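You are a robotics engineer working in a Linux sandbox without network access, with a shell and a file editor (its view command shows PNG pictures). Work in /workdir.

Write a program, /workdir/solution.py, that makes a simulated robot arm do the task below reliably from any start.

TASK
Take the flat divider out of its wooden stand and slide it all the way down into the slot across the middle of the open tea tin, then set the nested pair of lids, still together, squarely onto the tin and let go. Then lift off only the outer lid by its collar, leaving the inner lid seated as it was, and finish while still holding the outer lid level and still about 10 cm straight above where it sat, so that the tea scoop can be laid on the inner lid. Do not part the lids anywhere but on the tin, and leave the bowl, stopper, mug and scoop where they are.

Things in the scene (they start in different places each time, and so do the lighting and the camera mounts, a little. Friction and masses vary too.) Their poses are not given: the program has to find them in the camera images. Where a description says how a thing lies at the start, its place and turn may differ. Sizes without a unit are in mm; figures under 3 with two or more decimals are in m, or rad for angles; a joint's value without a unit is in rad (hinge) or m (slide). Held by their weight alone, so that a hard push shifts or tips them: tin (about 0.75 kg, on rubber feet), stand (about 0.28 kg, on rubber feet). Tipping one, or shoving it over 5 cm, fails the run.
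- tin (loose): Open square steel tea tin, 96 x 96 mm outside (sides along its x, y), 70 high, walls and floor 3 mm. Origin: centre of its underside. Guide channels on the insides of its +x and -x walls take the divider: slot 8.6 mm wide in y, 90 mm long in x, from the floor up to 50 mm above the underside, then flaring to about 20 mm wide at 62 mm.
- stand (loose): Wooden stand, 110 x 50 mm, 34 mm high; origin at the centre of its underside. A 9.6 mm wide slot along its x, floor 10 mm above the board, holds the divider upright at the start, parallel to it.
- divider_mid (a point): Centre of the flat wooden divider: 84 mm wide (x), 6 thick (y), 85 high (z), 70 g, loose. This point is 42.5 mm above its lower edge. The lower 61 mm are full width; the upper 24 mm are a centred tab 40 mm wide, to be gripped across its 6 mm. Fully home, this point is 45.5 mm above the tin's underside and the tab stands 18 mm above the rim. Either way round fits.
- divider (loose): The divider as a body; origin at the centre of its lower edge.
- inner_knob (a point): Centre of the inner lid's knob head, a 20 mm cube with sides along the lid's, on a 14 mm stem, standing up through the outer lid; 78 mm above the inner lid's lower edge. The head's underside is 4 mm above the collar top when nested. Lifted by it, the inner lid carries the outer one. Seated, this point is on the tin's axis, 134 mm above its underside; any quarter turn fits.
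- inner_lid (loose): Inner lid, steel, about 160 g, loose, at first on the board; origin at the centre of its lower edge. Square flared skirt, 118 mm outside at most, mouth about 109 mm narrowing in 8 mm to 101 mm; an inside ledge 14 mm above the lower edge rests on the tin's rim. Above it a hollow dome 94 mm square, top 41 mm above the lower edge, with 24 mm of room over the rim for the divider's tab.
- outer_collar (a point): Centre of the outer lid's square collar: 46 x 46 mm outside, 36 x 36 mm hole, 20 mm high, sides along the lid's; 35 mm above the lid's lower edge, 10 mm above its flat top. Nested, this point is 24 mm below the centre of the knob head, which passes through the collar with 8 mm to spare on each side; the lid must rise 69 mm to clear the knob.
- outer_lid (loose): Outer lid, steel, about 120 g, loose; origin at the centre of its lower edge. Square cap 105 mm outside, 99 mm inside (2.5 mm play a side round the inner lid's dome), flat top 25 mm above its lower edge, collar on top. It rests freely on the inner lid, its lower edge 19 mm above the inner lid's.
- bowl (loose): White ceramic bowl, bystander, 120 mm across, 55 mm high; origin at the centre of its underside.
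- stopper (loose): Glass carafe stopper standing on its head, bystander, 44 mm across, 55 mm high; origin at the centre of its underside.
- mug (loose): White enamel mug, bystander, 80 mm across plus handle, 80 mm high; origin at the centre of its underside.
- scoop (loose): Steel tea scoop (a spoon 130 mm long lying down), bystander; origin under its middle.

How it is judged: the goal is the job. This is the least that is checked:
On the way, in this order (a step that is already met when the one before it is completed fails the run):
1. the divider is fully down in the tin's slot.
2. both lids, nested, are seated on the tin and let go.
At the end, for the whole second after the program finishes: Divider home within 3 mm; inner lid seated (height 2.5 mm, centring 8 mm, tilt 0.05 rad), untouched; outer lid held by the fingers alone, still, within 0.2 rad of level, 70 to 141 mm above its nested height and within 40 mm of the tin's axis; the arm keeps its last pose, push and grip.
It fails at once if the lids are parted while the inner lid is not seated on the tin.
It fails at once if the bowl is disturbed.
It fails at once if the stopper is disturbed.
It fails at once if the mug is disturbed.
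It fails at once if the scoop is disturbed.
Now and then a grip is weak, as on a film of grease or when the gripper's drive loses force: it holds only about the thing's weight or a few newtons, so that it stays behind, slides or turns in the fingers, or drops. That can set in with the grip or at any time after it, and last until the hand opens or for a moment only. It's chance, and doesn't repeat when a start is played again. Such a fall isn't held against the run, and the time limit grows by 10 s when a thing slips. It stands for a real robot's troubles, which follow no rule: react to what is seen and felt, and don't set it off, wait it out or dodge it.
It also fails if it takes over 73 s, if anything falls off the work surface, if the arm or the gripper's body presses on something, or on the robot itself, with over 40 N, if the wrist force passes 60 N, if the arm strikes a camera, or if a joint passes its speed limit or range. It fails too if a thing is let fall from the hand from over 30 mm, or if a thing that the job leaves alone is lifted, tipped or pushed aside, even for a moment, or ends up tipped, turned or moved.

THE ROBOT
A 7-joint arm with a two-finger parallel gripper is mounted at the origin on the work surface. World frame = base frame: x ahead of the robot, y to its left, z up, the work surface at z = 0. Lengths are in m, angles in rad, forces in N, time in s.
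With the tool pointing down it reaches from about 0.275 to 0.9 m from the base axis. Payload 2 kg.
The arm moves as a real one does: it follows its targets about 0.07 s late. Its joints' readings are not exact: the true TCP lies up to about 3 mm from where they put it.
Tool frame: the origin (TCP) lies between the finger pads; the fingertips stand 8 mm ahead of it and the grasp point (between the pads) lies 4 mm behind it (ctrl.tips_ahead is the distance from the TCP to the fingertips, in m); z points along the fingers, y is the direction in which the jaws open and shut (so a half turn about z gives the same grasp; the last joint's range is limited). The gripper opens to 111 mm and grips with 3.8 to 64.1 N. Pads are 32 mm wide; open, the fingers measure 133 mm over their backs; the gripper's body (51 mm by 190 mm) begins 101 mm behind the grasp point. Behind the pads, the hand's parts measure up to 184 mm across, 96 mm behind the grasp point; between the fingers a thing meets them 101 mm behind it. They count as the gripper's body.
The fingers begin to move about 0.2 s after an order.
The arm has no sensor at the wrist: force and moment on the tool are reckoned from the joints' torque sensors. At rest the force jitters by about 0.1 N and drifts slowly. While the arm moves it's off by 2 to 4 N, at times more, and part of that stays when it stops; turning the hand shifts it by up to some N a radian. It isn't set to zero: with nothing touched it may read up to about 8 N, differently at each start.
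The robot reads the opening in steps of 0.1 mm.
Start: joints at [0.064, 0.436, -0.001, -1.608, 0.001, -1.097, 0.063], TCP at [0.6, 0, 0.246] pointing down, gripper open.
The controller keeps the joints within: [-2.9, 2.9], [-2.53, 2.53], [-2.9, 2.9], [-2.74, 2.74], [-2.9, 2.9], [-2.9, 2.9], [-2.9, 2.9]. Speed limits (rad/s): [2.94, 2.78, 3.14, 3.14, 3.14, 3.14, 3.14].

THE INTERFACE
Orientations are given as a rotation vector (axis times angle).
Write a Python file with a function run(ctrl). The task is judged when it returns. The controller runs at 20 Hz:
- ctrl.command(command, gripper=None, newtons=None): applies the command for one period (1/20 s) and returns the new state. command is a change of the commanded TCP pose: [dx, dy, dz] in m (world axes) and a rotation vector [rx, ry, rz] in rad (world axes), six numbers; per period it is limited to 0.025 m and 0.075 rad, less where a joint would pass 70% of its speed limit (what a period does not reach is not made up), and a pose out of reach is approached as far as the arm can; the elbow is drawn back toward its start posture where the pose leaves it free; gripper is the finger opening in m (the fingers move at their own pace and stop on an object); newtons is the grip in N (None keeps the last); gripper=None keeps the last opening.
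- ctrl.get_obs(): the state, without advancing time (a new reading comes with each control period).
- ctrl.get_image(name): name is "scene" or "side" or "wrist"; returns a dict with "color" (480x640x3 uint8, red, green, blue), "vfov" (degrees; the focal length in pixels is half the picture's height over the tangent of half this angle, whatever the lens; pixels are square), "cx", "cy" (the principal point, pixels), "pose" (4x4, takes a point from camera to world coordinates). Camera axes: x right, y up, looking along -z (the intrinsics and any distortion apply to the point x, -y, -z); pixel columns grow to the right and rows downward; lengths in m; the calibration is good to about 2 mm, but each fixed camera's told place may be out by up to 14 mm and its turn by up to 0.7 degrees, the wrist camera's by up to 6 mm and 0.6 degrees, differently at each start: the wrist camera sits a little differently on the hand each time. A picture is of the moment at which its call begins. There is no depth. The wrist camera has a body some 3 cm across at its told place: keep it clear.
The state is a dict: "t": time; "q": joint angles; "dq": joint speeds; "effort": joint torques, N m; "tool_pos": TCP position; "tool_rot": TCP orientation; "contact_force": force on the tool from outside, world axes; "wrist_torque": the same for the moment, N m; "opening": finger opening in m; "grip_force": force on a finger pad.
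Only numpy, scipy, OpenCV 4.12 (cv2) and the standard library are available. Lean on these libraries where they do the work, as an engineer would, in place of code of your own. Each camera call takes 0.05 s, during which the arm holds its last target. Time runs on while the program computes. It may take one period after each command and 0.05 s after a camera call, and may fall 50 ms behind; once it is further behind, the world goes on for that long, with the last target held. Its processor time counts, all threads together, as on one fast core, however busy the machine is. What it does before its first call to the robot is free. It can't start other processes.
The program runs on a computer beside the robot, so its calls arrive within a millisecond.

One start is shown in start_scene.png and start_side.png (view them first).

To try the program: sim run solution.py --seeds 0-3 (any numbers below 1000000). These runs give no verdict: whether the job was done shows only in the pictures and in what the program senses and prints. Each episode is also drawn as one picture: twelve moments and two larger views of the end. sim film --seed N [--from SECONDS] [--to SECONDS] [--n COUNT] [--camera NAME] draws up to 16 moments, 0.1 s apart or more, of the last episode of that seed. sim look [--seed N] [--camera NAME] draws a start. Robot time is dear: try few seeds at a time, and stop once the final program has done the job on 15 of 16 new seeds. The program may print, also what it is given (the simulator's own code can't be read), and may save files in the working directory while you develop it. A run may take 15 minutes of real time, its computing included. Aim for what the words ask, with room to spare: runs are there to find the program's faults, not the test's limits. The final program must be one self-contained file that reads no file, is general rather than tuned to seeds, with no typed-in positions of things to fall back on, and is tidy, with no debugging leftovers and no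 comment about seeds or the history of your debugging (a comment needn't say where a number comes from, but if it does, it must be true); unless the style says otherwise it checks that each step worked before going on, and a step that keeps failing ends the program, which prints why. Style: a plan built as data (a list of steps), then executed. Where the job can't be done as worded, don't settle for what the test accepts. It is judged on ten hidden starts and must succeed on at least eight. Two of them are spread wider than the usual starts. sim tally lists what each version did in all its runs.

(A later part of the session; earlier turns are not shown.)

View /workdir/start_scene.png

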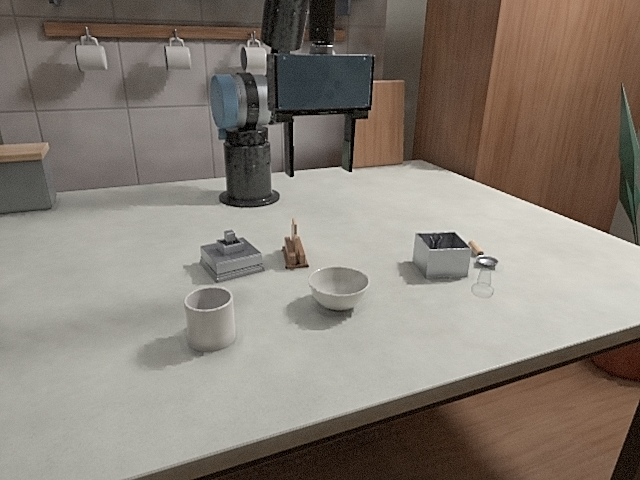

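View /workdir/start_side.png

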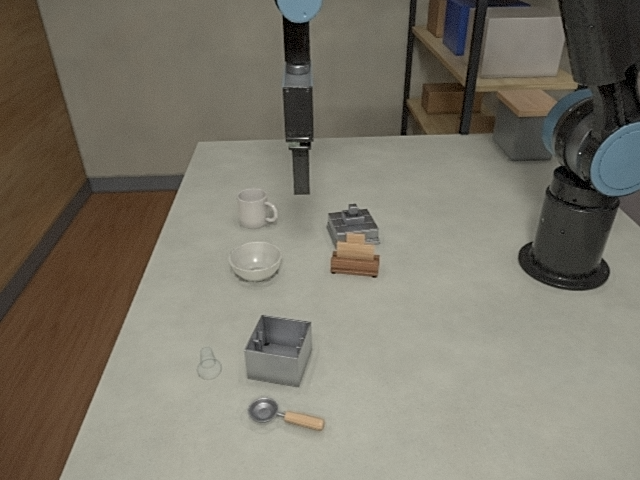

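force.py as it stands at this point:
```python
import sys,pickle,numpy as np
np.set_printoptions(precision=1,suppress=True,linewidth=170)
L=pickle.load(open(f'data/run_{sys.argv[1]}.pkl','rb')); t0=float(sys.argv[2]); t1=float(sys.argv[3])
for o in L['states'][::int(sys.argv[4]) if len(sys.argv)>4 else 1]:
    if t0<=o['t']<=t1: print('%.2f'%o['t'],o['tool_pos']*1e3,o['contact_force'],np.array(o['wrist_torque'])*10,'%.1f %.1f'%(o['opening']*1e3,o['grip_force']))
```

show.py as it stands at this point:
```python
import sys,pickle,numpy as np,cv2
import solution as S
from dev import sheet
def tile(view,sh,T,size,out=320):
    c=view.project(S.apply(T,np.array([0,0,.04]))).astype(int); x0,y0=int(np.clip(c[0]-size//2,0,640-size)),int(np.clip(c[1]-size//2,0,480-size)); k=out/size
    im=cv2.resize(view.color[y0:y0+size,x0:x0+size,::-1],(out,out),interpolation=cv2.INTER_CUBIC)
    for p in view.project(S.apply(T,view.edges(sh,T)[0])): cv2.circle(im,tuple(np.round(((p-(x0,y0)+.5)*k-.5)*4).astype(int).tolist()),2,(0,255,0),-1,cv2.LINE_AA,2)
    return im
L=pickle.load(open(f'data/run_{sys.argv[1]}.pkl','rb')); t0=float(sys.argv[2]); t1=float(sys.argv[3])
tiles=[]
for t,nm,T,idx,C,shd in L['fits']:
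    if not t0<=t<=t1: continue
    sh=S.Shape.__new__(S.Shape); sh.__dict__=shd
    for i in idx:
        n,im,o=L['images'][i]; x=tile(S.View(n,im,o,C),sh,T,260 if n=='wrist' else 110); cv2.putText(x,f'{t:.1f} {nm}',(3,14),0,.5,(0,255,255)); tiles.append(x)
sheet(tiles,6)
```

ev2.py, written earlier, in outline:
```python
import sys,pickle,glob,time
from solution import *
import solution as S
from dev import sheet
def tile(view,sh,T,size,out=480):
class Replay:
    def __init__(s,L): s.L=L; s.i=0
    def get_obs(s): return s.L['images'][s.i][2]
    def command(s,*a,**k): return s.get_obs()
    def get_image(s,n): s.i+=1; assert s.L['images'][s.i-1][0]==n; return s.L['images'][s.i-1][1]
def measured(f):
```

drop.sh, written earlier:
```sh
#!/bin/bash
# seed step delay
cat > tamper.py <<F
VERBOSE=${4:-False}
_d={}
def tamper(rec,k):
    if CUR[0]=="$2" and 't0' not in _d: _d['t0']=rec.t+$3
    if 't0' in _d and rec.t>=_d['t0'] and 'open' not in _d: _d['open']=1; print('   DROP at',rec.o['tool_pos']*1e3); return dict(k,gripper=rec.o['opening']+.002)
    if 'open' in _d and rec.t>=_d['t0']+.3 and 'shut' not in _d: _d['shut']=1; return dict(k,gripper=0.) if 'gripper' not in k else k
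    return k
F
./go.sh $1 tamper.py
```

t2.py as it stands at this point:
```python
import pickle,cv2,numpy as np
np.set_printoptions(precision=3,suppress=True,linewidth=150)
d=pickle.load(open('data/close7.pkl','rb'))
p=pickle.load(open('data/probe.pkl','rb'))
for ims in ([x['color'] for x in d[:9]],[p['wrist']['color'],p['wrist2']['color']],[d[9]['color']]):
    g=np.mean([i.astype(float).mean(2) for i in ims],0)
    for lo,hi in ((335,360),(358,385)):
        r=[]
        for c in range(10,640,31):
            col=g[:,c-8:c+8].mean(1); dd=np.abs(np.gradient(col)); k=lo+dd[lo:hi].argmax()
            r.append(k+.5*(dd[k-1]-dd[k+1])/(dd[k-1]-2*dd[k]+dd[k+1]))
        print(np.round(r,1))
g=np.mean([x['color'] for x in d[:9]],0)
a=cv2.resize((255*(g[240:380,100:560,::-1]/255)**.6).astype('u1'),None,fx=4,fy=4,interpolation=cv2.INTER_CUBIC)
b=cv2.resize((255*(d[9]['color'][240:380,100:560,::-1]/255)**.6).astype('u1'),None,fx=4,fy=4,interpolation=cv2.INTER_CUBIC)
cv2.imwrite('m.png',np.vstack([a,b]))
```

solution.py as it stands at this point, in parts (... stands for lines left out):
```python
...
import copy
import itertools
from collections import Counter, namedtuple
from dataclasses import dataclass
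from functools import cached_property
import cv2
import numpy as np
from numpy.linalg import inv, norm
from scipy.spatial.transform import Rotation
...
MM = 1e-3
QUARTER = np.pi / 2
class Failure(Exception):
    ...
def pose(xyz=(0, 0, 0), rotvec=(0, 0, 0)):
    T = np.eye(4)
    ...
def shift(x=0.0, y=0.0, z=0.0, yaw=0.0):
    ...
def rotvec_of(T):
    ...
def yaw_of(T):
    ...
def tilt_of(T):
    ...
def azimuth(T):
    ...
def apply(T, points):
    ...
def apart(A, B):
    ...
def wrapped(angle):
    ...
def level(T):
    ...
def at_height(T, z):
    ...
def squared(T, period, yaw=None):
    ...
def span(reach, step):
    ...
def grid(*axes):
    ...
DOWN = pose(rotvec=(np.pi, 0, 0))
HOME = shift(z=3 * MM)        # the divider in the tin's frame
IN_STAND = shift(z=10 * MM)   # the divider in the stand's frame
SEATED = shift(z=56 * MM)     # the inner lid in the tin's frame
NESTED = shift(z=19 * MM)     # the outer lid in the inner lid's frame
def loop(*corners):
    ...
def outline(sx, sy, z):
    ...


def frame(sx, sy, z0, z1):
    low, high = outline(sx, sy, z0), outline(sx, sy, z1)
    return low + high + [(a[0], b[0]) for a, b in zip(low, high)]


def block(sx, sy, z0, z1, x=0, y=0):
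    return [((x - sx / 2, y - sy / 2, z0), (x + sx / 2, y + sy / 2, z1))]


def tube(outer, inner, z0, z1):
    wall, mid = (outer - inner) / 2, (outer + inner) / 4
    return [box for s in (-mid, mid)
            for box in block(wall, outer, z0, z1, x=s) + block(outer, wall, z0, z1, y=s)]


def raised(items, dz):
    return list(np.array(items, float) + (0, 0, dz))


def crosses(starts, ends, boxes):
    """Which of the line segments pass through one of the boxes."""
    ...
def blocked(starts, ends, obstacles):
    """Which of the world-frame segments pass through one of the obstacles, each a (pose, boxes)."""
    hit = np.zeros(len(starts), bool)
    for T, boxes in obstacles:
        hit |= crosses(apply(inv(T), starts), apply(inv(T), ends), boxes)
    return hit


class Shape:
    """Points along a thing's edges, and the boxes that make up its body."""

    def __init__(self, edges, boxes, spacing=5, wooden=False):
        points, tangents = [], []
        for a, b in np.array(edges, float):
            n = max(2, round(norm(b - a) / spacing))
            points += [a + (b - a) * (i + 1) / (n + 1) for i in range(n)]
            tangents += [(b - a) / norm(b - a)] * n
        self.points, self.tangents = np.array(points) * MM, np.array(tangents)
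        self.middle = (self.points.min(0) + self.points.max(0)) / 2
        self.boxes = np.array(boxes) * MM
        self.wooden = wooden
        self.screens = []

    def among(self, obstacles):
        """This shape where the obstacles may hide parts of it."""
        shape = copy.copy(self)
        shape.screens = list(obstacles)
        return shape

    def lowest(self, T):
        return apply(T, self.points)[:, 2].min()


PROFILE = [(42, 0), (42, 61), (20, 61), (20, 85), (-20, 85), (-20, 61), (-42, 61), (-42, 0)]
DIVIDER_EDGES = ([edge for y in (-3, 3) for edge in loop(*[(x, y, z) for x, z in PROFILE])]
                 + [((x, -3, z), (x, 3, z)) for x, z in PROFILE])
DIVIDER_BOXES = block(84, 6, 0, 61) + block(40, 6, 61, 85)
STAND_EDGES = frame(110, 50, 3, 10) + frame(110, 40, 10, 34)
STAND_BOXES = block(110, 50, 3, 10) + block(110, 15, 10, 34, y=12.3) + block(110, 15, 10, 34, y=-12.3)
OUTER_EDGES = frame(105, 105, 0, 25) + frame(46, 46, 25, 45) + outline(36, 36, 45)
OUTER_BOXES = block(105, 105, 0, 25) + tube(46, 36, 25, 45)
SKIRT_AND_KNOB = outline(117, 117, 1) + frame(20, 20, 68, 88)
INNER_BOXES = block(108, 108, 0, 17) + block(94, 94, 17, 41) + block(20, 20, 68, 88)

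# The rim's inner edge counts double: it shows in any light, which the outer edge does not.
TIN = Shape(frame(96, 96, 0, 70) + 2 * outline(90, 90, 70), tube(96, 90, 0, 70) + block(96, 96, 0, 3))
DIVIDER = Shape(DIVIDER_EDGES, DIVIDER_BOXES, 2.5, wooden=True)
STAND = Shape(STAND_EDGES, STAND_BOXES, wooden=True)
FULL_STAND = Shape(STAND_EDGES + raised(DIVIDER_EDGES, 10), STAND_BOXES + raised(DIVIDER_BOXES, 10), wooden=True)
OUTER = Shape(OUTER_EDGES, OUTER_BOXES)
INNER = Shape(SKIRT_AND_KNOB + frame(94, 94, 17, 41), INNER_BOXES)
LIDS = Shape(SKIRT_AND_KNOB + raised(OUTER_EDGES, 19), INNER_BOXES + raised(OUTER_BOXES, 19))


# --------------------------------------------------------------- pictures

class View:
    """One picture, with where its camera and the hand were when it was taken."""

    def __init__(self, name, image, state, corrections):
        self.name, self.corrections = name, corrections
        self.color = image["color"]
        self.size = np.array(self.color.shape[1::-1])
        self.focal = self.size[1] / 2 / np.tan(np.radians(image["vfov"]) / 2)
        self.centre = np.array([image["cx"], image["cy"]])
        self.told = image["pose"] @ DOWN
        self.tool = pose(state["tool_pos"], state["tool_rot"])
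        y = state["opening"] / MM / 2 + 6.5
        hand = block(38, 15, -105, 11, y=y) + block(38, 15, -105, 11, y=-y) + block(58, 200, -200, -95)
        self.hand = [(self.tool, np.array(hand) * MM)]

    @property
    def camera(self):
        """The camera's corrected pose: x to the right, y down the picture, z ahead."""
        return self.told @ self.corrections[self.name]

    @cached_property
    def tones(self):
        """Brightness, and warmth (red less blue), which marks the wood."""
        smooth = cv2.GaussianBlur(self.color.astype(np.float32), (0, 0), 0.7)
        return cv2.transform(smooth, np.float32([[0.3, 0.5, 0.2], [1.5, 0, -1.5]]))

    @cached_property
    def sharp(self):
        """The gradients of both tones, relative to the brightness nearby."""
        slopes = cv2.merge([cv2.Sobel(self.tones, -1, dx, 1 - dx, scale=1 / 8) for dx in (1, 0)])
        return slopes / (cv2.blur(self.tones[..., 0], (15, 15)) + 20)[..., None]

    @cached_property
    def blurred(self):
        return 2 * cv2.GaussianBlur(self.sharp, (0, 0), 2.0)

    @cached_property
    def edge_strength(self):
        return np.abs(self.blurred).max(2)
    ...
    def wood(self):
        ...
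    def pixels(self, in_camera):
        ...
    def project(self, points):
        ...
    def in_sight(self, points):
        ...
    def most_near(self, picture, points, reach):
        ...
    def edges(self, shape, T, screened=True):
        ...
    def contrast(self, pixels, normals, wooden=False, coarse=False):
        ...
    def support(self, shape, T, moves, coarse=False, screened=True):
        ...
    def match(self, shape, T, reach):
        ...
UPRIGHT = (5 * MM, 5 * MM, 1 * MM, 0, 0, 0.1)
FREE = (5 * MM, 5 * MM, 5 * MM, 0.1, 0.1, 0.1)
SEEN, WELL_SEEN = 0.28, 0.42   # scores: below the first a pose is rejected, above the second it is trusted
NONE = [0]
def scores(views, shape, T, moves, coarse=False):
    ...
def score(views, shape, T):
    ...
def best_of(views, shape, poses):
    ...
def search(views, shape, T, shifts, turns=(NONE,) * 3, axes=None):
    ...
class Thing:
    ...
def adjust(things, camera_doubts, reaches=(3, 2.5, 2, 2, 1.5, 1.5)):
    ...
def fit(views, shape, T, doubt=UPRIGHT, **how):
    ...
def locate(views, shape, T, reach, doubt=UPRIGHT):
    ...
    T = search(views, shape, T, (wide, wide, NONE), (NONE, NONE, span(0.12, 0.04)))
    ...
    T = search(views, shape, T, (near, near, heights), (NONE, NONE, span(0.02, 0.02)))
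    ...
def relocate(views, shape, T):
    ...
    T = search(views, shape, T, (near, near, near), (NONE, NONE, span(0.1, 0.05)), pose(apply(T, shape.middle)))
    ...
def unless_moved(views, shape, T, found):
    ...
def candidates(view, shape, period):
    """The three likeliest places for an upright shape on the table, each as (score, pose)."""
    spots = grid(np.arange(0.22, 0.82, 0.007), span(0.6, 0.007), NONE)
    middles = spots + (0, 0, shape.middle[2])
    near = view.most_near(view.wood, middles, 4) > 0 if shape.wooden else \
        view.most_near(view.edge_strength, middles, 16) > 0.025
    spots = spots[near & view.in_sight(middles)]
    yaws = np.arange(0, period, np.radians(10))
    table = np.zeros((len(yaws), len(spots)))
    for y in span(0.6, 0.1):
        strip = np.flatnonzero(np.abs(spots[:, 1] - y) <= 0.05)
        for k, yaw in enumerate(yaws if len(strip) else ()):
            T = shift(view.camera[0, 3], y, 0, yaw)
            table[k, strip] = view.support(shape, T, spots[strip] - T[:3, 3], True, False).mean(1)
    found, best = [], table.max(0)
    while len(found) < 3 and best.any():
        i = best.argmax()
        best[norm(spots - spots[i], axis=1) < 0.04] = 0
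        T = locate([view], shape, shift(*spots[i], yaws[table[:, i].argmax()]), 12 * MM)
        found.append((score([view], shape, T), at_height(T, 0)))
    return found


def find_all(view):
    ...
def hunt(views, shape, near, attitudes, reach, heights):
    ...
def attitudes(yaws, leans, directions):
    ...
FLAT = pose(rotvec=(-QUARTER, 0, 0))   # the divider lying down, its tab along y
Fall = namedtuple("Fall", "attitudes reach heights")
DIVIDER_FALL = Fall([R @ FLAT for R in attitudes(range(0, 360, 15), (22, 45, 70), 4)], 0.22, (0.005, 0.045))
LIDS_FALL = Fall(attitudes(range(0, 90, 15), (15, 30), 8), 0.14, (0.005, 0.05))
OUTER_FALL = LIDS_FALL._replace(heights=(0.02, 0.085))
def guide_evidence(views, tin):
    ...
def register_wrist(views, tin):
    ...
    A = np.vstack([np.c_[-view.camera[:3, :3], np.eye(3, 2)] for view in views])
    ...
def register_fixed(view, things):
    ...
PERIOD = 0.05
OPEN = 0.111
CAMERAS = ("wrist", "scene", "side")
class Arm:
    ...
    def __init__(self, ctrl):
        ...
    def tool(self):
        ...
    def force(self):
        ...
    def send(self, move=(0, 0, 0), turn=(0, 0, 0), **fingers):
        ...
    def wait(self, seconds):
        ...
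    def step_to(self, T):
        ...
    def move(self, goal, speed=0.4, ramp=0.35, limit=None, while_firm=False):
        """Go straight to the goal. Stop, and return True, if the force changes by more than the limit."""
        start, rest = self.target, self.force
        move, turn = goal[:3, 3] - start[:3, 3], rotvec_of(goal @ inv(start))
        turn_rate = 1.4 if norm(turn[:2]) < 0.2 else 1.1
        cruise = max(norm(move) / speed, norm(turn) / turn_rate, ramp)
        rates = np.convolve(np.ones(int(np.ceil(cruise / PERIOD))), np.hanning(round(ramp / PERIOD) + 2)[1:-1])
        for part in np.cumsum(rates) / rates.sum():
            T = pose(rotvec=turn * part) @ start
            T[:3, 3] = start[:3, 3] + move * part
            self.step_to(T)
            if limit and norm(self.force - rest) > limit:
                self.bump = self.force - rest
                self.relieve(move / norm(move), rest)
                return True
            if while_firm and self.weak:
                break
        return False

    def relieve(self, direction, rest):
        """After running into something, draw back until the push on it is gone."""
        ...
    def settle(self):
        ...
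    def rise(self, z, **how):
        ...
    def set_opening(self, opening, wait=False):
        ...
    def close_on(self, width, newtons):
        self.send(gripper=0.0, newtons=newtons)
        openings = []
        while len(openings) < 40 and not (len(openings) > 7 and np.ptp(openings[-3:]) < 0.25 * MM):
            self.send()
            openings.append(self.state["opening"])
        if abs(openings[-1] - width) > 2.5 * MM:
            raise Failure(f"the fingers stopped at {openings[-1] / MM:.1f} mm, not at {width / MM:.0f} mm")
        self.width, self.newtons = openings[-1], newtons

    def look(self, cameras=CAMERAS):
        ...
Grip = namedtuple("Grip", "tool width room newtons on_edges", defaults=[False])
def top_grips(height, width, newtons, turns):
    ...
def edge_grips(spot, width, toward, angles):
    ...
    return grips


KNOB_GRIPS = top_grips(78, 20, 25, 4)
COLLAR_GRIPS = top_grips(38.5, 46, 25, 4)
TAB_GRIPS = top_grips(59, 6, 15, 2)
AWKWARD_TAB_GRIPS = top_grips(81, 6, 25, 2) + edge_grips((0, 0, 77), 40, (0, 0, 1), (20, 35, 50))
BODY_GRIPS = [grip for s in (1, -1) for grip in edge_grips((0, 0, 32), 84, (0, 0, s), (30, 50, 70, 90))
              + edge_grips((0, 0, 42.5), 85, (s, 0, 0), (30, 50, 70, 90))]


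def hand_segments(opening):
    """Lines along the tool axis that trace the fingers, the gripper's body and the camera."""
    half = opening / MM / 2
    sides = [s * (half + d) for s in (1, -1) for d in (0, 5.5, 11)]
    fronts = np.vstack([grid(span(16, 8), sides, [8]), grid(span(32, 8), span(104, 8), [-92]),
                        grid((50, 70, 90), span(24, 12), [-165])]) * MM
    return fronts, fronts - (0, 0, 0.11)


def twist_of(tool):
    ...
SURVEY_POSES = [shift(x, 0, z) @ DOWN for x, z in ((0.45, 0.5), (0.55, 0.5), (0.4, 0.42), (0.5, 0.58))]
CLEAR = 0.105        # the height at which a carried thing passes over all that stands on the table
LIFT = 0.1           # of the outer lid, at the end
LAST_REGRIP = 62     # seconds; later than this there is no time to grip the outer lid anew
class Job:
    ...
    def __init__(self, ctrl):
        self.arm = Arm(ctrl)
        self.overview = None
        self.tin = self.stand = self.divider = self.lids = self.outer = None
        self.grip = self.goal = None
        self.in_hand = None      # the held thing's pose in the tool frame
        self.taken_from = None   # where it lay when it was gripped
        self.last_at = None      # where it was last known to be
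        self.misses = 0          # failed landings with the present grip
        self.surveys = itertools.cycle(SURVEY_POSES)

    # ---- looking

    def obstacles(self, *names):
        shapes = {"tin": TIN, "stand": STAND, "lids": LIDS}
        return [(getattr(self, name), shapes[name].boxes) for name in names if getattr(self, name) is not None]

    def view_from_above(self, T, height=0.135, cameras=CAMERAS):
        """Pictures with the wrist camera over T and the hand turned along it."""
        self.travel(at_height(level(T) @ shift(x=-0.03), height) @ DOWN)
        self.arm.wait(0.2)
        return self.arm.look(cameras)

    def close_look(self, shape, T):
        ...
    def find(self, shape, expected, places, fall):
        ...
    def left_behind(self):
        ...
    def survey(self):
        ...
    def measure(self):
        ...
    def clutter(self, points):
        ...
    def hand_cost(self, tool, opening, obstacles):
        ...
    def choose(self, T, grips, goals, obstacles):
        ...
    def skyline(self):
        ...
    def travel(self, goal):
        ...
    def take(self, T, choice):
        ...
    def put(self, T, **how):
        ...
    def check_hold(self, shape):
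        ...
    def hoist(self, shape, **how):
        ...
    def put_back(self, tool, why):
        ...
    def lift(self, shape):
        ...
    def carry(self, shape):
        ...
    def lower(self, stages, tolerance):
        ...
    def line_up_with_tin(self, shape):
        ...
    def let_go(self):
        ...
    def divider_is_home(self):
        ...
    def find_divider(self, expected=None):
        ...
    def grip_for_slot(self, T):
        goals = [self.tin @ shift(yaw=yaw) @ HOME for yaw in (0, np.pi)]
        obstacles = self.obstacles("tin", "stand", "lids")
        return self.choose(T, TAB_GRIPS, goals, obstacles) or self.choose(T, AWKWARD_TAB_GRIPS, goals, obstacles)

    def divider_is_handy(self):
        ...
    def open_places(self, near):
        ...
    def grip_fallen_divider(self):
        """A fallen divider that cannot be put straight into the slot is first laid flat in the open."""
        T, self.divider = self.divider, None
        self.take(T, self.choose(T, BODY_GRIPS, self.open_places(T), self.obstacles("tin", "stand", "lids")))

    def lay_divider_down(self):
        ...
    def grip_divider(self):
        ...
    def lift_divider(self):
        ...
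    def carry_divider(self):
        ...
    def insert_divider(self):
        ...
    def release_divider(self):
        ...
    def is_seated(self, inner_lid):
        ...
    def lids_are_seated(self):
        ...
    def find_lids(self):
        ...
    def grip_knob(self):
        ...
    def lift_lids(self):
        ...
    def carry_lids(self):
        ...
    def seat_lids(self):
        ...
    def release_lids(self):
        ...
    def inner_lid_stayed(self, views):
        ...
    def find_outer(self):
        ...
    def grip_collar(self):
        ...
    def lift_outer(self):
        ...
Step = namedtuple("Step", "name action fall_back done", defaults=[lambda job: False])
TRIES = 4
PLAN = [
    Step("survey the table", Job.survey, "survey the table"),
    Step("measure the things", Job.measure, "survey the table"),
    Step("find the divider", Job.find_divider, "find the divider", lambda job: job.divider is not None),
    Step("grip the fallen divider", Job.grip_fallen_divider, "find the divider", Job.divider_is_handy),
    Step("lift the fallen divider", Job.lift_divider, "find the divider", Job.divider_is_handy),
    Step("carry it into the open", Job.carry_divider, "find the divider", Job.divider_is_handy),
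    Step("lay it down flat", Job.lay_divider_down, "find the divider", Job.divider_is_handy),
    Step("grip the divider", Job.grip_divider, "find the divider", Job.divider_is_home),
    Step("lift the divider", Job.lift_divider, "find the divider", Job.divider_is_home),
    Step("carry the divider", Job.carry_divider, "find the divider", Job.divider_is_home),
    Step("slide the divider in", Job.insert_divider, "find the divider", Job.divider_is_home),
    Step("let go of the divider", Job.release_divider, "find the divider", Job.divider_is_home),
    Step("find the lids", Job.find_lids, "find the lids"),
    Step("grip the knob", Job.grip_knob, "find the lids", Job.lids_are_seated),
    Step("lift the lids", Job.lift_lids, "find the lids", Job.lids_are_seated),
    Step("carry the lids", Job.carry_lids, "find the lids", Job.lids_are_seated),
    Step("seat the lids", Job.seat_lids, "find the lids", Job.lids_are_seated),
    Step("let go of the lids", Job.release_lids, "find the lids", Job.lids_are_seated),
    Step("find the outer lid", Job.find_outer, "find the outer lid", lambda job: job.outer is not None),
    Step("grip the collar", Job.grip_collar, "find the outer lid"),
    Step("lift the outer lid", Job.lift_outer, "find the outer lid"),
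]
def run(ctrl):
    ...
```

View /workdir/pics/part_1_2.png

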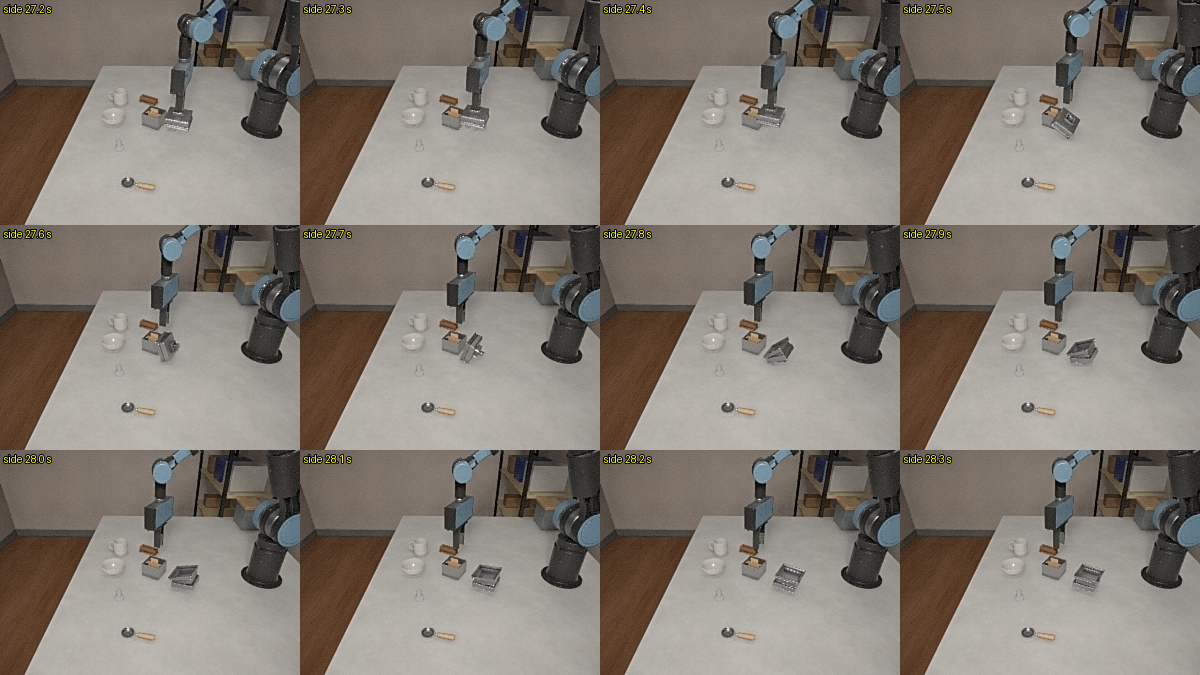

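```bash
cd /workdir; (./drop.sh 5 "carry the lids" 0.8 True; ./drop.sh 4 "carry the lids" 0.75 True;  ./drop.sh 0 "lift the outer lid" 1.6 True) | awk '/^seed|peaks/{p=0;print} /DROP|failed/{p=1} p'
```

```text
seed 5: ran (53.79 s, 4.09 s of it while the program computed)
  peaks (forces smoothed over 0.04 s; joint_speed as a share of its limit): {'wrist_N': 11.93, 'joint_speed': 0.45}
       DROP at [ 445.1 -249.9  183.1]
     30.9 s  carry the lids: failed, it slipped out of the fingers
            seen find LIDS [ 471.  -130.9    0.4] r[ 0.3 -0.1 45. ] sc 0.61
     35.5 s  find the lids: done
            take at [ 470.2 -130.7    0.4] r[-0.  -0.  45.8] width 0.02 tilts 0 0 goal [557.5 254.8  55.7] r[ 0.  -0.  75.9]
     38.3 s  grip the knob: done
            moved? LIDS False [ 0.3 -0.3  0.2] r[ 0.6  0.  -0.1] 0.58 0.60
     39.7 s  lift the lids: done
     41.8 s  carry the lids: done
            moved? LIDS False [0.5 0.6 2.2] r[ 2.9  0.1 -0.1] 0.52 0.56
            moved? TIN False [ 0.9 -0.6  0.8] r[ 0.  -0.   0.1] 0.62 0.65
            short 1.5
     44.9 s  seat the lids: done
            seen find LIDS [559.9 255.7  56.7] r[-0.4 -0.3 75.5] sc 0.56
     46.6 s  let go of the lids: done
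            take at [559.6 255.8  75.7] r[-0.  -0.  75.6] width 0.046 tilts 0 0 goal [559.4 255.2 175.7] r[-0.  -0.  75.3]
     49.7 s  grip the collar: done
            moved? OUTER False [-0.5 -0.6  0.4] r[-0.6  0.  -0.1] 0.64 0.65
            moved? INNER True [-1.9  1.6  1. ] r[-0.2  0.3  1.3] 0.54 0.62
            seen inner_lid_stayed INNER [557.3 253.7  57.7] r[-0.4  0.2 76.6] sc 0.62
     52.5 s  lift the outer lid: done
    Finished: holding the outer lid above the closed tin.
    log 4fbf grip 13.8:15 21.4:0 28.0:25 30.6:0 38.2:25 45.1:0 49.6:25 short [1.  1.5]
seed 5 drawn, picture: /workdir/pics/film_37_5.png
seed 4: ran (49.53 s, 3.73 s of it while the program computed)
  peaks (forces smoothed over 0.04 s; joint_speed as a share of its limit): {'wrist_N': 14.53, 'joint_speed': 0.47}
       DROP at [593.1  42.6 181.6]
     28.3 s  carry the lids: failed, it slipped out of the fingers
            seen find LIDS [565.  -44.7  57.7] r[-8.5 11.  56.3] sc 0.45
     32.4 s  find the lids: done
            take at [563.1 -45.9  58.2] r[-8.5 11.1 56.5] width 0.02 tilts 13 0 goal [543.5 -76.3  55.9] r[-0.  -0.  61.9]
     35.0 s  grip the knob: done
            moved? LIDS False [ 0.7 -1.4 -0.3] r[0.2 0.2 0.1] 0.38 0.42
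     36.1 s  lift the lids: done
     37.2 s  carry the lids: done
            moved? LIDS False [ 0.7 -1.  -0.8] r[0.7 0.2 0.1] 0.45 0.48
            moved? TIN False [-0.6 -0.2 -0.2] r[-0.  -0.  -0.8] 0.61 0.62
            short 1.9
     41.1 s  seat the lids: done
            seen find LIDS [544.7 -74.6  56.5] r[ 0.2 -0.4 61.6] sc 0.50
     42.8 s  let go of the lids: done
            take at [544.6 -74.8  75.5] r[ 0.  -0.  61.6] width 0.046 tilts 0 0 goal [543.  -76.4 175.5] r[ 0.   0.  62.3]
     45.5 s  grip the collar: done
            moved? OUTER False [-0.2 -0.7 -0.6] r[-0.2 -0.  -0.1] 0.57 0.57
            moved? INNER False [ 1.   0.5 -1. ] r[ 0.1 -1.1 -0.4] 0.53 0.53
            seen inner_lid_stayed INNER [543.  -76.4  56.5] r[ 0.   0.  62.3] sc 0.53
     48.2 s  lift the outer lid: done
    Finished: holding the outer lid above the closed tin.
    log 909f grip 12.2:15 19.7:0 25.4:25 28.0:0 34.9:25 41.3:0 45.4:25 short [-0.   1.9]
seed 4 drawn, picture: /workdir/pics/film_38_4.png
seed 0: ran (51.13 s, 2.48 s of it while the program computed)
  peaks (forces smoothed over 0.04 s; joint_speed as a share of its limit): {'wrist_N': 11.19, 'joint_speed': 0.52}
       DROP at [508.3 343.9 187.3]
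     42.3 s  lift the outer lid: failed, it slipped out of the fingers
            seen find OUTER [506.5 344.4  75.2] r[-0.2 -0.3 54.1] sc 0.56
     44.2 s  find the outer lid: done
            take at [506.5 344.4  75.2] r[ 0.   0.  54.1] width 0.046 tilts 0 0 goal [507.1 344.3 175.3] r[ 0.   0.  57.1]
     47.1 s  grip the collar: done
            moved? OUTER False [ 0.2 -0.1 -0.6] r[ 0.  -0.4  0.1] 0.56 0.58
            moved? INNER False [-1.6 -1.8 -0.3] r[-1.4  1.7 -1.3] 0.49 0.51
            seen inner_lid_stayed INNER [507.1 344.3  56.3] r[ 0.   0.  57.1] sc 0.49
     49.8 s  lift the outer lid: done
    Finished: holding the outer lid above the closed tin.
    log 07f8 grip 13.5:15 21.8:0 28.6:25 35.6:0 40.1:25 42.0:0 47.0:25 short [2.1 1.5]
seed 0 drawn, picture: /workdir/pics/film_39_0.png
```

```bash
cd /workdir; (./drop.sh 8 "carry the divider" 0.05 True; ./drop.sh 1 "carry the divider" 0.85 True;  ./drop.sh 2 "carry the divider" 0.65 True) | awk '/^seed|peaks/{p=0;print} /DROP|failed/{p=1} /find the lids: done/{p=0} /^    (log|Fin|Giv)/{print;next} p'
```

```text
seed 8: ran (54.88 s, 2.58 s of it while the program computed)
  peaks (forces smoothed over 0.04 s; joint_speed as a share of its limit): {'wrist_N': 12.85, 'joint_speed': 0.7}
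       DROP at [544.  339.1 164.7]
     14.6 s  carry the divider: failed, it slipped out of the fingers
            seen find DIVIDER [359.5 310.9   2.5] r[ -14.4  120.2 -121.3] sc 0.55
     18.8 s  find the divider: done
            take at [359.5 310.9   2.5] r[ -14.4  120.2 -121.3] width 0.04 tilts 40 50 goal [484.5  32.1   2.9] r[   0.     0.  -159.8]
     25.6 s  grip the divider: failed, the fingers stopped at 37.5 mm, not at 40 mm
            seen find DIVIDER [359.5 312.2   2.9] r[ -12.6  122.2 -121. ] sc 0.55
     28.9 s  find the divider: done
            take at [359.5 312.2   2.9] r[ -12.6  122.2 -121. ] width 0.04 tilts 41 50 goal [484.5  32.1   2.9] r[   0.     0.  -159.8]
     35.0 s  grip the divider: failed, the fingers stopped at 36.8 mm, not at 40 mm
            seen find DIVIDER [359.9 312.5   3.1] r[ -10.7  123.4 -122.1] sc 0.54
     38.3 s  find the divider: done
            take at [359.9 312.5   3.1] r[ -10.7  123.4 -122.1] width 0.04 tilts 41 50 goal [484.5  32.1   2.9] r[   0.     0.  -159.8]
     44.1 s  grip the divider: failed, the fingers stopped at 37.3 mm, not at 40 mm
            seen find DIVIDER [359.9 312.7   3.1] r[  -9.   124.3 -123.3] sc 0.54
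     47.5 s  find the divider: done
            take at [359.9 312.7   3.1] r[  -9.   124.3 -123.3] width 0.04 tilts 40 50 goal [484.5  32.1   2.9] r[   0.     0.  -159.8]
     53.6 s  grip the divider: failed, the fingers stopped at 36.8 mm, not at 40 mm
    Giving up: 'grip the divider' failed 4 times, last because the fingers stopped at 36.8 mm, not at 40 mm.
    log 25b6 grip 12.5:15 14.4:0 24.8:3 24.8:4 24.9:3 25.1:1 25.5:42 25.6:40 25.9:0 33.9:2 34.0:4 34.2:3 34.4:1 34.8:41 34.9:40 35.3:0 43.2:2 43.3:4 43.5:3 43.7:1 44.0:42 44.0:40 44.4:0 52.4:2 52.5:4 52.5:6 52.7:4 52.9:2 53.0:0 53.4:42 53.4:40 short []
seed 8 drawn, picture: /workdir/pics/film_40_8.png
seed 1: stopped at 73.00 s: out of time (73.0 s, 5.14 s of it while the program computed)
  peaks (forces smoothed over 0.04 s; joint_speed as a share of its limit): {'wrist_N': 19.06, 'joint_speed': 0.58}
       DROP at [612.3  82.9 164.1]
     15.6 s  carry the divider: failed, it slipped out of the fingers
            seen find DIVIDER [703.3  43.6   3.2] r[-47.1 -73.1  87.8] sc 0.34
     19.6 s  find the divider: done
            take at [703.3  43.6   3.2] r[-47.1 -73.1  87.8] width 0.084 tilts 14 0 goal [480.  40.   3.] r[-87.5 -24.6  24.6]
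     24.9 s  grip the fallen divider: failed, the fingers stopped at 25.1 mm, not at 84 mm
            seen find DIVIDER [704.2  44.7   3. ] r[-43.4 -73.8  90.3] sc 0.14
            seen find DIVIDER [688.7  78.7   4.3] r[-53.3 -89.8  89.4] sc 0.32
     31.7 s  find the divider: done
            take at [688.7  78.7   4.3] r[-53.3 -89.8  89.4] width 0.085 tilts 0 0 goal [420. 160.   3.] r[ -30.8  109.5 -109.5]
     36.4 s  grip the fallen divider: done
            moved? DIVIDER True [-3.  -0.6  0.2] r[-0.   0.   0.4] 0.46 0.56
     37.9 s  lift the fallen divider: done
     39.6 s  carry it into the open: done
            short 3.2
            seen find DIVIDER [419.2 159.6   4.8] r[ -31.7  109.7 -109.6] sc 0.56
     43.0 s  lay it down flat: done
            take at [419.2 159.6   4.8] r[ -31.7  109.7 -109.6] width 0.04 tilts 40 50 goal [ 595.7 -220.4    3.4] r[   0.     0.  -148.5]
     49.1 s  grip the divider: done
            moved? DIVIDER True [-0.1  5.  -0. ] r[2.5 0.  0.2] 0.50 0.56
     51.0 s  lift the divider: done
     53.0 s  carry the divider: done
            moved? DIVIDER True [ 0.2 -3.   4.1] r[-0.5  0.3  0.1] 0.54 0.62
            moved? TIN False [-0.2 -0.1 -0.1] r[ 0.   0.  -0.2] 0.68 0.68
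            short 7.2
     56.4 s  slide the divider in: done
            seen find DIVIDER [ 598.  -217.3    4.5] r[   0.5    1.3 -148.3] sc 0.52
     59.8 s  let go of the divider: done
            seen find LIDS [593.  -54.4   1.6] r[ 0.9 -0.5 20.9] sc 0.58
    log 2b42 grip 12.7:15 15.2:0 21.7:5 21.8:1 23.3:3 23.4:5 24.3:4 24.6:2 24.6:4 24.7:2 24.8:33 24.9:34 25.2:3 25.2:0 25.3:2 25.6:0 35.8:5 35.9:0 36.2:40 41.6:0 48.5:3 48.7:0 49.0:42 49.0:40 56.6:0 63.5:25 69.7:0 short [3.2 7.2 2. ]
seed 1 drawn, picture: /workdir/pics/film_41_1.png
seed 2: ran (74.67 s, 4.17 s of it while the program computed)
  peaks (forces smoothed over 0.04 s; joint_speed as a share of its limit): {'wrist_N': 15.38, 'joint_speed': 0.65}
       DROP at [ 577.5 -167.3  164.1]
     14.9 s  carry the divider: failed, it slipped out of the fingers
            seen find DIVIDER [561.  -90.2   0.7] r[ -23.9 -112.6  113.6] sc 0.55
     19.0 s  find the divider: done
            take at [561.  -90.2   0.7] r[ -23.9 -112.6  113.6] width 0.084 tilts 1 0 goal [ 440. -160.    3.] r[ -27.5 -111.8  111.8]
     23.0 s  grip the fallen divider: done
            moved? DIVIDER False [-0.2 -1.1  0.8] r[-1.1  0.   0. ] 0.57 0.61
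     24.5 s  lift the fallen divider: done
     25.6 s  carry it into the open: done
            short 3.7
            seen find DIVIDER [ 440.  -159.9    1.6] r[ -27.4 -111.4  112.3] sc 0.58
     29.1 s  lay it down flat: done
            take at [ 440.  -159.9    1.6] r[ -27.4 -111.4  112.3] width 0.04 tilts 40 50 goal [556.8 -20.3   2.6] r[ -0.    0.  152.3]
     35.0 s  grip the divider: done
            moved? DIVIDER True [-0.2  6.8 -0.1] r[4.1 0.2 0. ] 0.44 0.59
     36.9 s  lift the divider: done
     38.8 s  carry the divider: done
            moved? DIVIDER True [-0.7 -8.5  1.5] r[-4.4  0.1 -0. ] 0.37 0.60
            moved? TIN False [-1.2  0.5  0.1] r[ 0.  -0.   0.2] 0.65 0.65
            short 5.9
     42.6 s  slide the divider in: done
            seen find DIVIDER [557.6 -19.4   3.2] r[  0.9  -0.6 152.7] sc 0.57
     46.1 s  let go of the divider: done
            seen find LIDS [441.5 135.7  -0.4] r[ -0.1  -0.7 -17.2] sc 0.57
     50.4 s  lift the lids: failed, it slipped out of the fingers
            seen find LIDS [441.2 136.   -0.4] r[  0.3  -0.5 -17.6] sc 0.59
     55.5 s  lift the lids: failed, it slipped out of the fingers
            seen find LIDS [441.2 135.3  -0.2] r[ -0.   -0.3 -18. ] sc 0.59
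    Finished: holding the outer lid above the closed tin.
    log 4e2b grip 12.2:15 14.6:0 22.4:9 22.5:6 22.5:0 22.9:40 27.6:0 34.1:3 34.5:1 34.9:42 34.9:40 42.8:0 49.9:25 50.4:0 55.0:25 55.5:0 59.9:25 66.3:0 70.5:25 short [3.7 5.9 0.9]
seed 2 drawn, picture: /workdir/pics/film_42_2.png
```

```bash
cd /workdir; python3 force.py 25b6 24.3 25.9 2; python3 force.py 2b42 48.2 50 3; python3 force.py 4e2b 34.6 36 3;python3 force.py 4e2b 49.8 50.5; python3 show.py 2b42 16 32; sim film --seed 8 --from 23.9 --to 26 --n 4 --camera wrist
```

View /workdir/m.png

```text
24.30 [375.6 241.4  20.1] [9.  1.2 0.5] [-6.5 -5.5  5.2] 56.0 0.0
24.40 [375.5 241.5  19.5] [8.8 1.3 0.3] [-6.6 -5.6  5.1] 56.0 0.0
24.50 [375.2 241.9  18.7] [9.  1.4 0.7] [-6.7 -5.6  5.3] 56.0 0.0
24.60 [374.9 242.4  17.9] [9.1 1.3 1. ] [-7.  -5.5  5.4] 56.0 0.0
24.70 [374.8 242.8  17.2] [8.9 0.5 1.7] [-7.1 -5.3  5.3] 56.0 0.4
24.80 [374.8 243.   16.8] [ 8.4 -3.4  9.6] [-3.7 -4.2  6.3] 56.0 4.4
24.90 [374.8 242.8  17. ] [ 8.6 -0.2  6.3] [-1.7 -4.2  6.3] 56.0 2.8
25.00 [374.8 242.8  17. ] [9.1 0.7 5.4] [-1.7 -5.2  5.8] 56.0 2.3
25.10 [374.8 242.8  17.1] [9.1 1.3 4.4] [-1.9 -5.1  5.7] 56.0 1.8
25.20 [374.9 242.6  17.3] [8.7 2.4 1.9] [-3.3 -4.8  6. ] 56.0 0.5
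25.30 [375.1 242.3  17.3] [9.  2.1 1.3] [-5.  -5.   5.8] 56.0 0.3
25.40 [375.4 242.1  17.3] [9.  1.4 0.8] [-6.7 -5.4  5.3] 56.0 0.0
25.50 [375.6 242.1  17.5] [8.9 1.8 0.7] [-6.9 -4.7  5.7] 38.7 42.2
25.60 [375.5 242.1  17.6] [9.2 1.5 0.3] [-7.2 -5.7  5. ] 37.6 40.0
25.70 [375.5 242.2  17.7] [9.1 1.5 0.3] [-7.2 -5.7  5.1] 37.5 40.0
25.80 [375.5 242.3  17.7] [9.1 1.5 0.1] [-7.1 -5.7  5.1] 37.5 40.0
25.90 [375.4 242.3  17.8] [8.9 1.5 0.5] [-6.5 -5.6  5.2] 43.8 0.0
48.27 [455.6 100.   18. ] [-2.8 -6.  -2.7] [-8.9 -1.9 -1.5] 56.0 0.0
48.42 [455.3 100.6  17.2] [-2.6 -5.9 -2.7] [-8.9 -2.  -1.4] 56.0 0.0
48.58 [455.2 100.8  16.8] [-1.4 -9.   3.8] [-6.  -1.4 -1.6] 56.0 3.4
48.73 [455.2 100.6  17.2] [-2.6 -5.6 -2.7] [-8.3 -2.  -1.8] 56.0 0.1
48.88 [455.2 100.6  17.1] [-2.4 -5.9 -2. ] [-7.8 -2.1 -1.7] 56.0 0.5
49.02 [455.1 100.6  17.1] [-2.6 -6.  -2.7] [-8.7 -2.  -1.7] 37.9 40.0
49.17 [455.1 100.6  17.1] [-2.6 -5.8 -3.2] [-9.3 -2.1 -1.6] 37.8 40.0
49.33 [455.2 100.4  19. ] [-2.4 -6.  -5.1] [-9.6 -3.  -1.5] 37.8 40.0
49.48 [454.7 100.5  32.3] [-3.1 -6.  -5.5] [-9.4 -2.4 -1.5] 37.8 40.0
49.62 [455.8 100.4  51.7] [-3.4 -5.6 -4. ] [-9.1 -2.1 -1.9] 37.8 40.0
49.77 [455.1 100.5  69. ] [-3.  -6.3 -4.4] [-9.6 -2.2 -1.6] 37.8 40.0
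49.92 [454.7 100.6  85.7] [-4.  -5.8 -4.1] [-9.5 -1.7 -2.1] 37.8 40.0
34.65 [ 406.6 -222.8   17.1] [-0.9 -0.6 -4.1] [-3.6  5.2 -0.9] 56.0 0.0
34.80 [ 406.7 -222.8   17.3] [-0.9 -0.7 -4.1] [-3.6  5.2 -1. ] 49.7 0.0
34.95 [ 406.7 -222.8   17.4] [-0.9 -0.6 -4.6] [-3.6  5.5 -1. ] 37.7 40.0
35.10 [ 406.7 -222.8   17.6] [-0.9 -0.6 -4.7] [-3.7  5.6 -0.9] 37.7 40.0
35.25 [ 406.5 -222.6   22.4] [ 0.  -0.1 -6. ] [-5.2  6.4  0.1] 37.6 40.0
35.40 [ 406.8 -222.9   39.4] [-0.5 -1.2 -5.7] [-3.8  6.4 -1.1] 37.6 40.0
35.55 [ 406.7 -223.1   58.4] [-0.9 -0.4 -5.4] [-4.   6.2 -0.7] 37.6 40.0
35.70 [ 406.6 -222.7   75.5] [ 0.4  0.  -5. ] [-4.7  6.3  0.4] 37.6 40.0
35.85 [ 406.7 -222.7   92.7] [ 0.2  0.2 -4.9] [-4.7  6.2  0.3] 37.6 40.0
36.00 [ 406.7 -222.8  110.3] [-0.1  0.7 -4.6] [-5.   6.   0.3] 37.6 40.0
49.83 [440.8 135.6  77.3] [-0.2  1.7 -4.9] [0.7 3.3 1.2] 37.7 0.0
49.88 [440.7 135.5  77.3] [-0.2  1.8 -4.7] [0.7 3.3 1.1] 26.1 0.0
49.93 [440.7 135.5  77.3] [ 0.1  1.7 -6. ] [1.  2.8 1.1] 19.9 25.0
49.98 [440.6 135.5  77.4] [ 0.   1.5 -7.2] [0.7 3.3 1.1] 19.9 25.0
50.03 [440.6 135.6  77.4] [-0.3  1.5 -7.7] [0.8 3.5 1.1] 19.9 25.0
50.08 [440.7 135.6  77.4] [-0.4  1.3 -7. ] [0.3 3.7 0.6] 19.9 25.0
50.13 [440.9 135.7  77.5] [-0.3  1.7 -7.3] [0.9 3.5 1. ] 19.9 25.0
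50.18 [440.8 135.6  77.8] [ 0.   1.7 -7.7] [0.9 3.  1.2] 19.9 25.0
50.23 [440.4 135.4  78.9] [ 0.3  1.6 -8.2] [0.9 3.4 1.2] 19.9 25.0
50.28 [440.  135.2  81.5] [-0.3  1.8 -8.6] [0.8 3.4 1.3] 19.9 25.0
50.33 [439.8 135.2  85.9] [-0.5  1.7 -8. ] [0.7 3.2 1.2] 19.8 25.0
50.38 [440.  135.4  91.9] [-0.8  2.  -7.3] [0.6 3.3 1.2] 19.5 25.0
50.43 [440.5 135.7  98.7] [-0.2  1.6 -4.4] [0.8 2.8 1. ] 10.2 0.0
50.48 [441.6 136.1 105.5] [-0.7  0.9 -3.4] [1.  3.5 0.5] 3.5 0.0
picture: /workdir/pics/part_2_8.png
```

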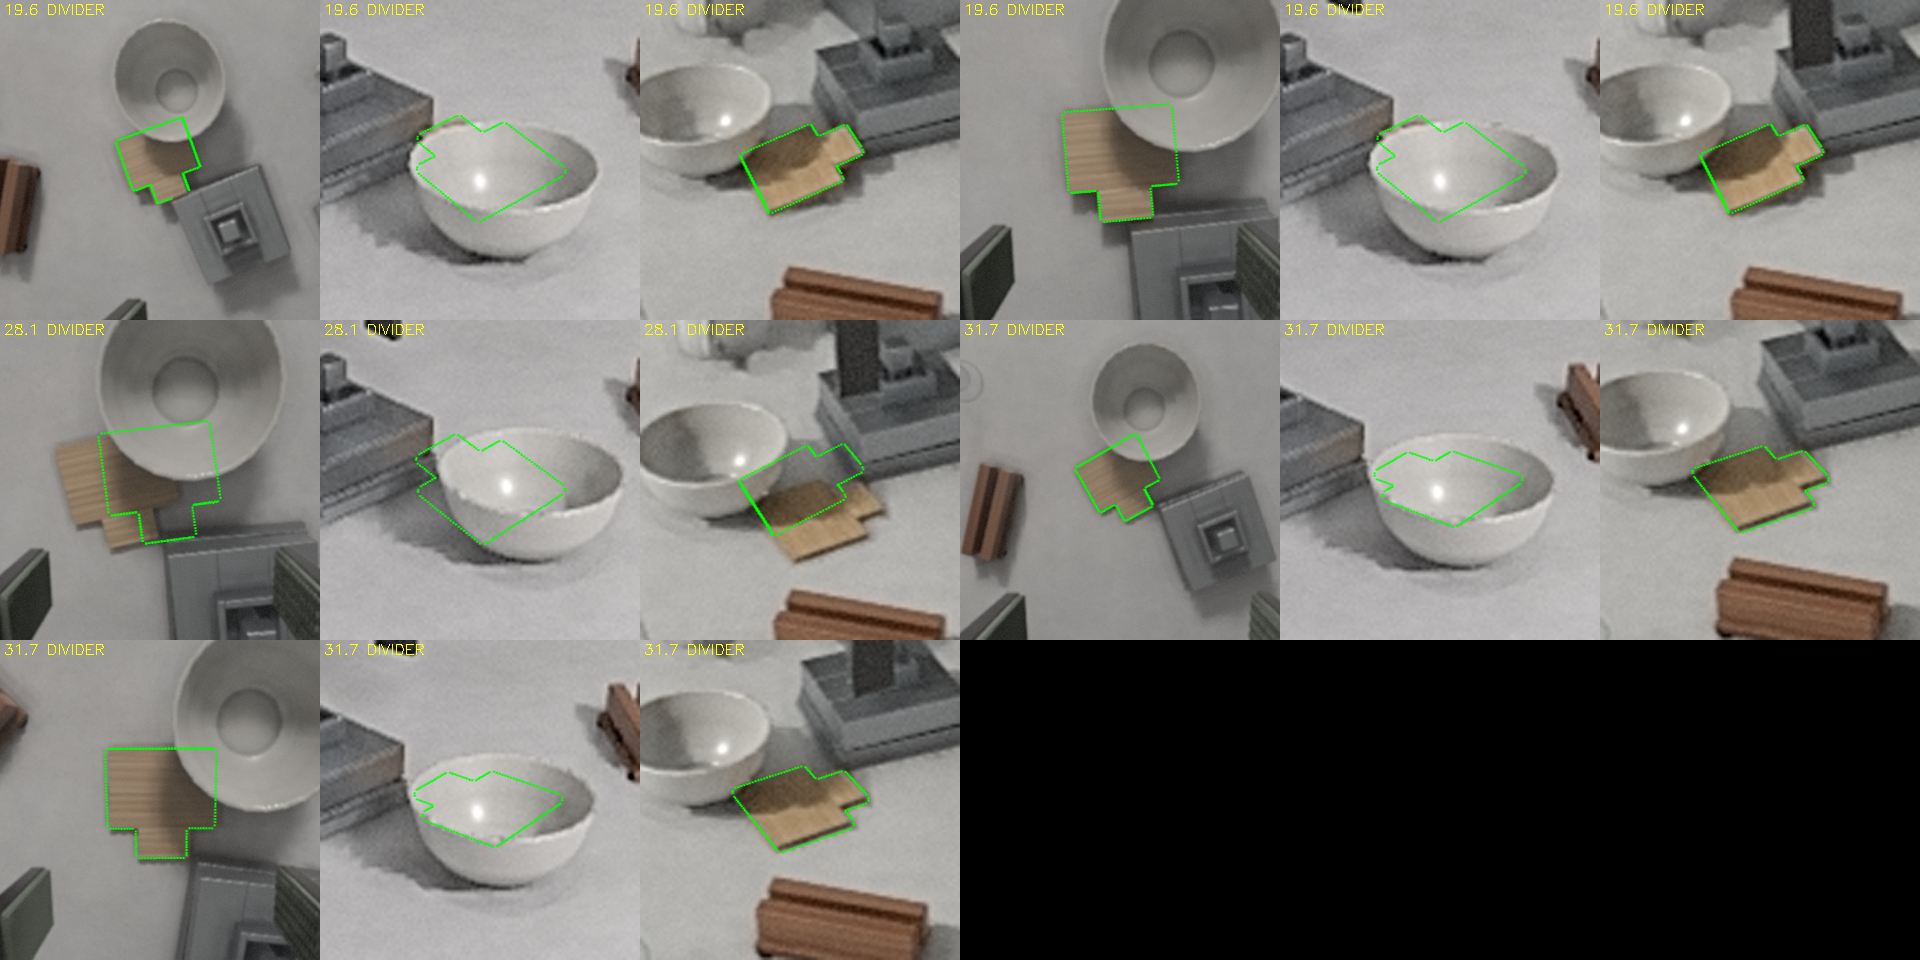

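```bash
cd /workdir; python3 - <<'E'
s=open('solution.py').read()
def rep(a,b,n=1):
    global s
    assert s.count(a)>=1,a
    s=s.replace(a,b)
def between(a,b,new):
    global s
    i=s.index(a); j=s.index(b,i); s=s[:i]+new+s[j:]
rep('''def block(sx''','''def circle(diameter, z):
    return loop(*[(diameter / 2 * np.cos(a), diameter / 2 * np.sin(a), z) for a in np.arange(24) * np.pi / 12])


def block(sx''')
rep('''def raised(items''','''def cylinder(diameter, z0, z1):
    return [box for a in (0.3, 0.6, 0.97, 1.27) for box in block(diameter * np.cos(a), diameter * np.sin(a), z0, z1)]


def raised(items''')
rep('''

# --------------------------------------------------------------- pictures''','''BOWL = Shape(circle(118, 55), cylinder(130, 0, 54))
MUG = Shape(circle(78, 80), cylinder(90, 0, 79))


# --------------------------------------------------------------- pictures''')
rep('''    def view_from_above(self''','''    @cached_property
    def bystanders(self):
        """The bowl and the mug as obstacles, if the very first picture shows them."""
        found = [(max(candidates(self.first_view, shape, 0.1), key=lambda c: c[0], default=(0, None)), shape)
                 for shape in (BOWL, MUG)]
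        return [(T, shape.boxes) for (s, T), shape in found if s > SEEN]

    def view_from_above(self''')
rep("        self.overview = None\n","        self.first_view = self.arm.look([\"wrist\"])[0]\n        self.overview = None\n")
rep("np.arange(0.22, 0.82, 0.007)","np.arange(0.22, 0.88, 0.007)")
rep('''        return self.choose(T, TAB_GRIPS, goals, obstacles) or self.choose(T, AWKWARD_TAB_GRIPS, goals, obstacles)''','''        return (self.choose(T, TAB_GRIPS, goals, obstacles)
                or self.choose(T, AWKWARD_TAB_GRIPS, goals, obstacles + self.bystanders))''')
rep('''        self.take(T, self.choose(T, BODY_GRIPS, self.open_places(T), self.obstacles("tin", "stand", "lids")))''','''        obstacles = self.obstacles("tin", "stand", "lids") + self.bystanders
        self.take(T, self.choose(T, LAYING_GRIPS, self.open_places(T), obstacles))''')
between("BODY_GRIPS = ","\n\ndef hand_segments",'''LAYING_GRIPS = edge_grips((0, 0, 80), 40, (0, 0, 1), (50, 70, 90)) + [
    grip for s in (1, -1) for spot, width, toward in (((0, 0, 30 + 18 * s), 84, (0, 0, s)), ((0, 0, 35), 84, (0, 0, s)),
                                                      ((0, 0, 42.5), 85, (s, 0, 0)))
    for grip in edge_grips(spot, width, toward, (30, 50, 70, 90))]
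''')
rep("abs(openings[-1] - width) > 2.5 * MM","not width - 4.5 * MM < openings[-1] < width + 2.5 * MM")
rep('''            if while_firm and self.weak:
                break
        return False
''','''            if while_firm and self.weak:
                return False
        if norm(goal[:3, 3] - self.tool[:3, 3]) > 8 * MM or norm(rotvec_of(goal @ inv(self.tool))) > 0.05:
            self.settle()
        return False
''')
open('solution.py','w').write(s)
E
cat > t7.py <<'E'
from ev2 import *
p=pickle.load(open('data/probe.pkl','rb')); q=pickle.load(open('data/survey7.pkl','rb'))
tiles=[]
for im in (p['wrist'],q[0]):
    v=View('wrist',im,q[0]['obs'],{'wrist':np.eye(4)})
    for sh in (BOWL,MUG):
        t=time.process_time(); c=sorted(candidates(v,sh,.1),key=lambda c:-c[0]); print('%.2fs'%(time.process_time()-t),[('%.2f'%s,T[:2,3]*1e3) for s,T in c]); tiles.append(tile(v,sh,c[0][1],200))
sheet(tiles,4)
E
python3 t7.py
```

View /workdir/m.png

```text
0.10s [('0.64', array([745.3, -10.7])), ('0.30', array([519. , 312.9])), ('0.26', array([752. , -61.9]))]
0.05s [('0.54', array([ 715.2, -227.9])), ('0.31', array([551.6, 267.2])), ('0.26', array([537. , 319.6]))]
0.10s [('0.62', array([758.4, -10.4])), ('0.33', array([613.9, 117.8])), ('0.27', array([762.6, -61.6]))]
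0.06s [('0.59', array([ 744. , -218.1])), ('0.36', array([641.2, 103.6])), ('0.26', array([ 749.1, -253.6]))]
```

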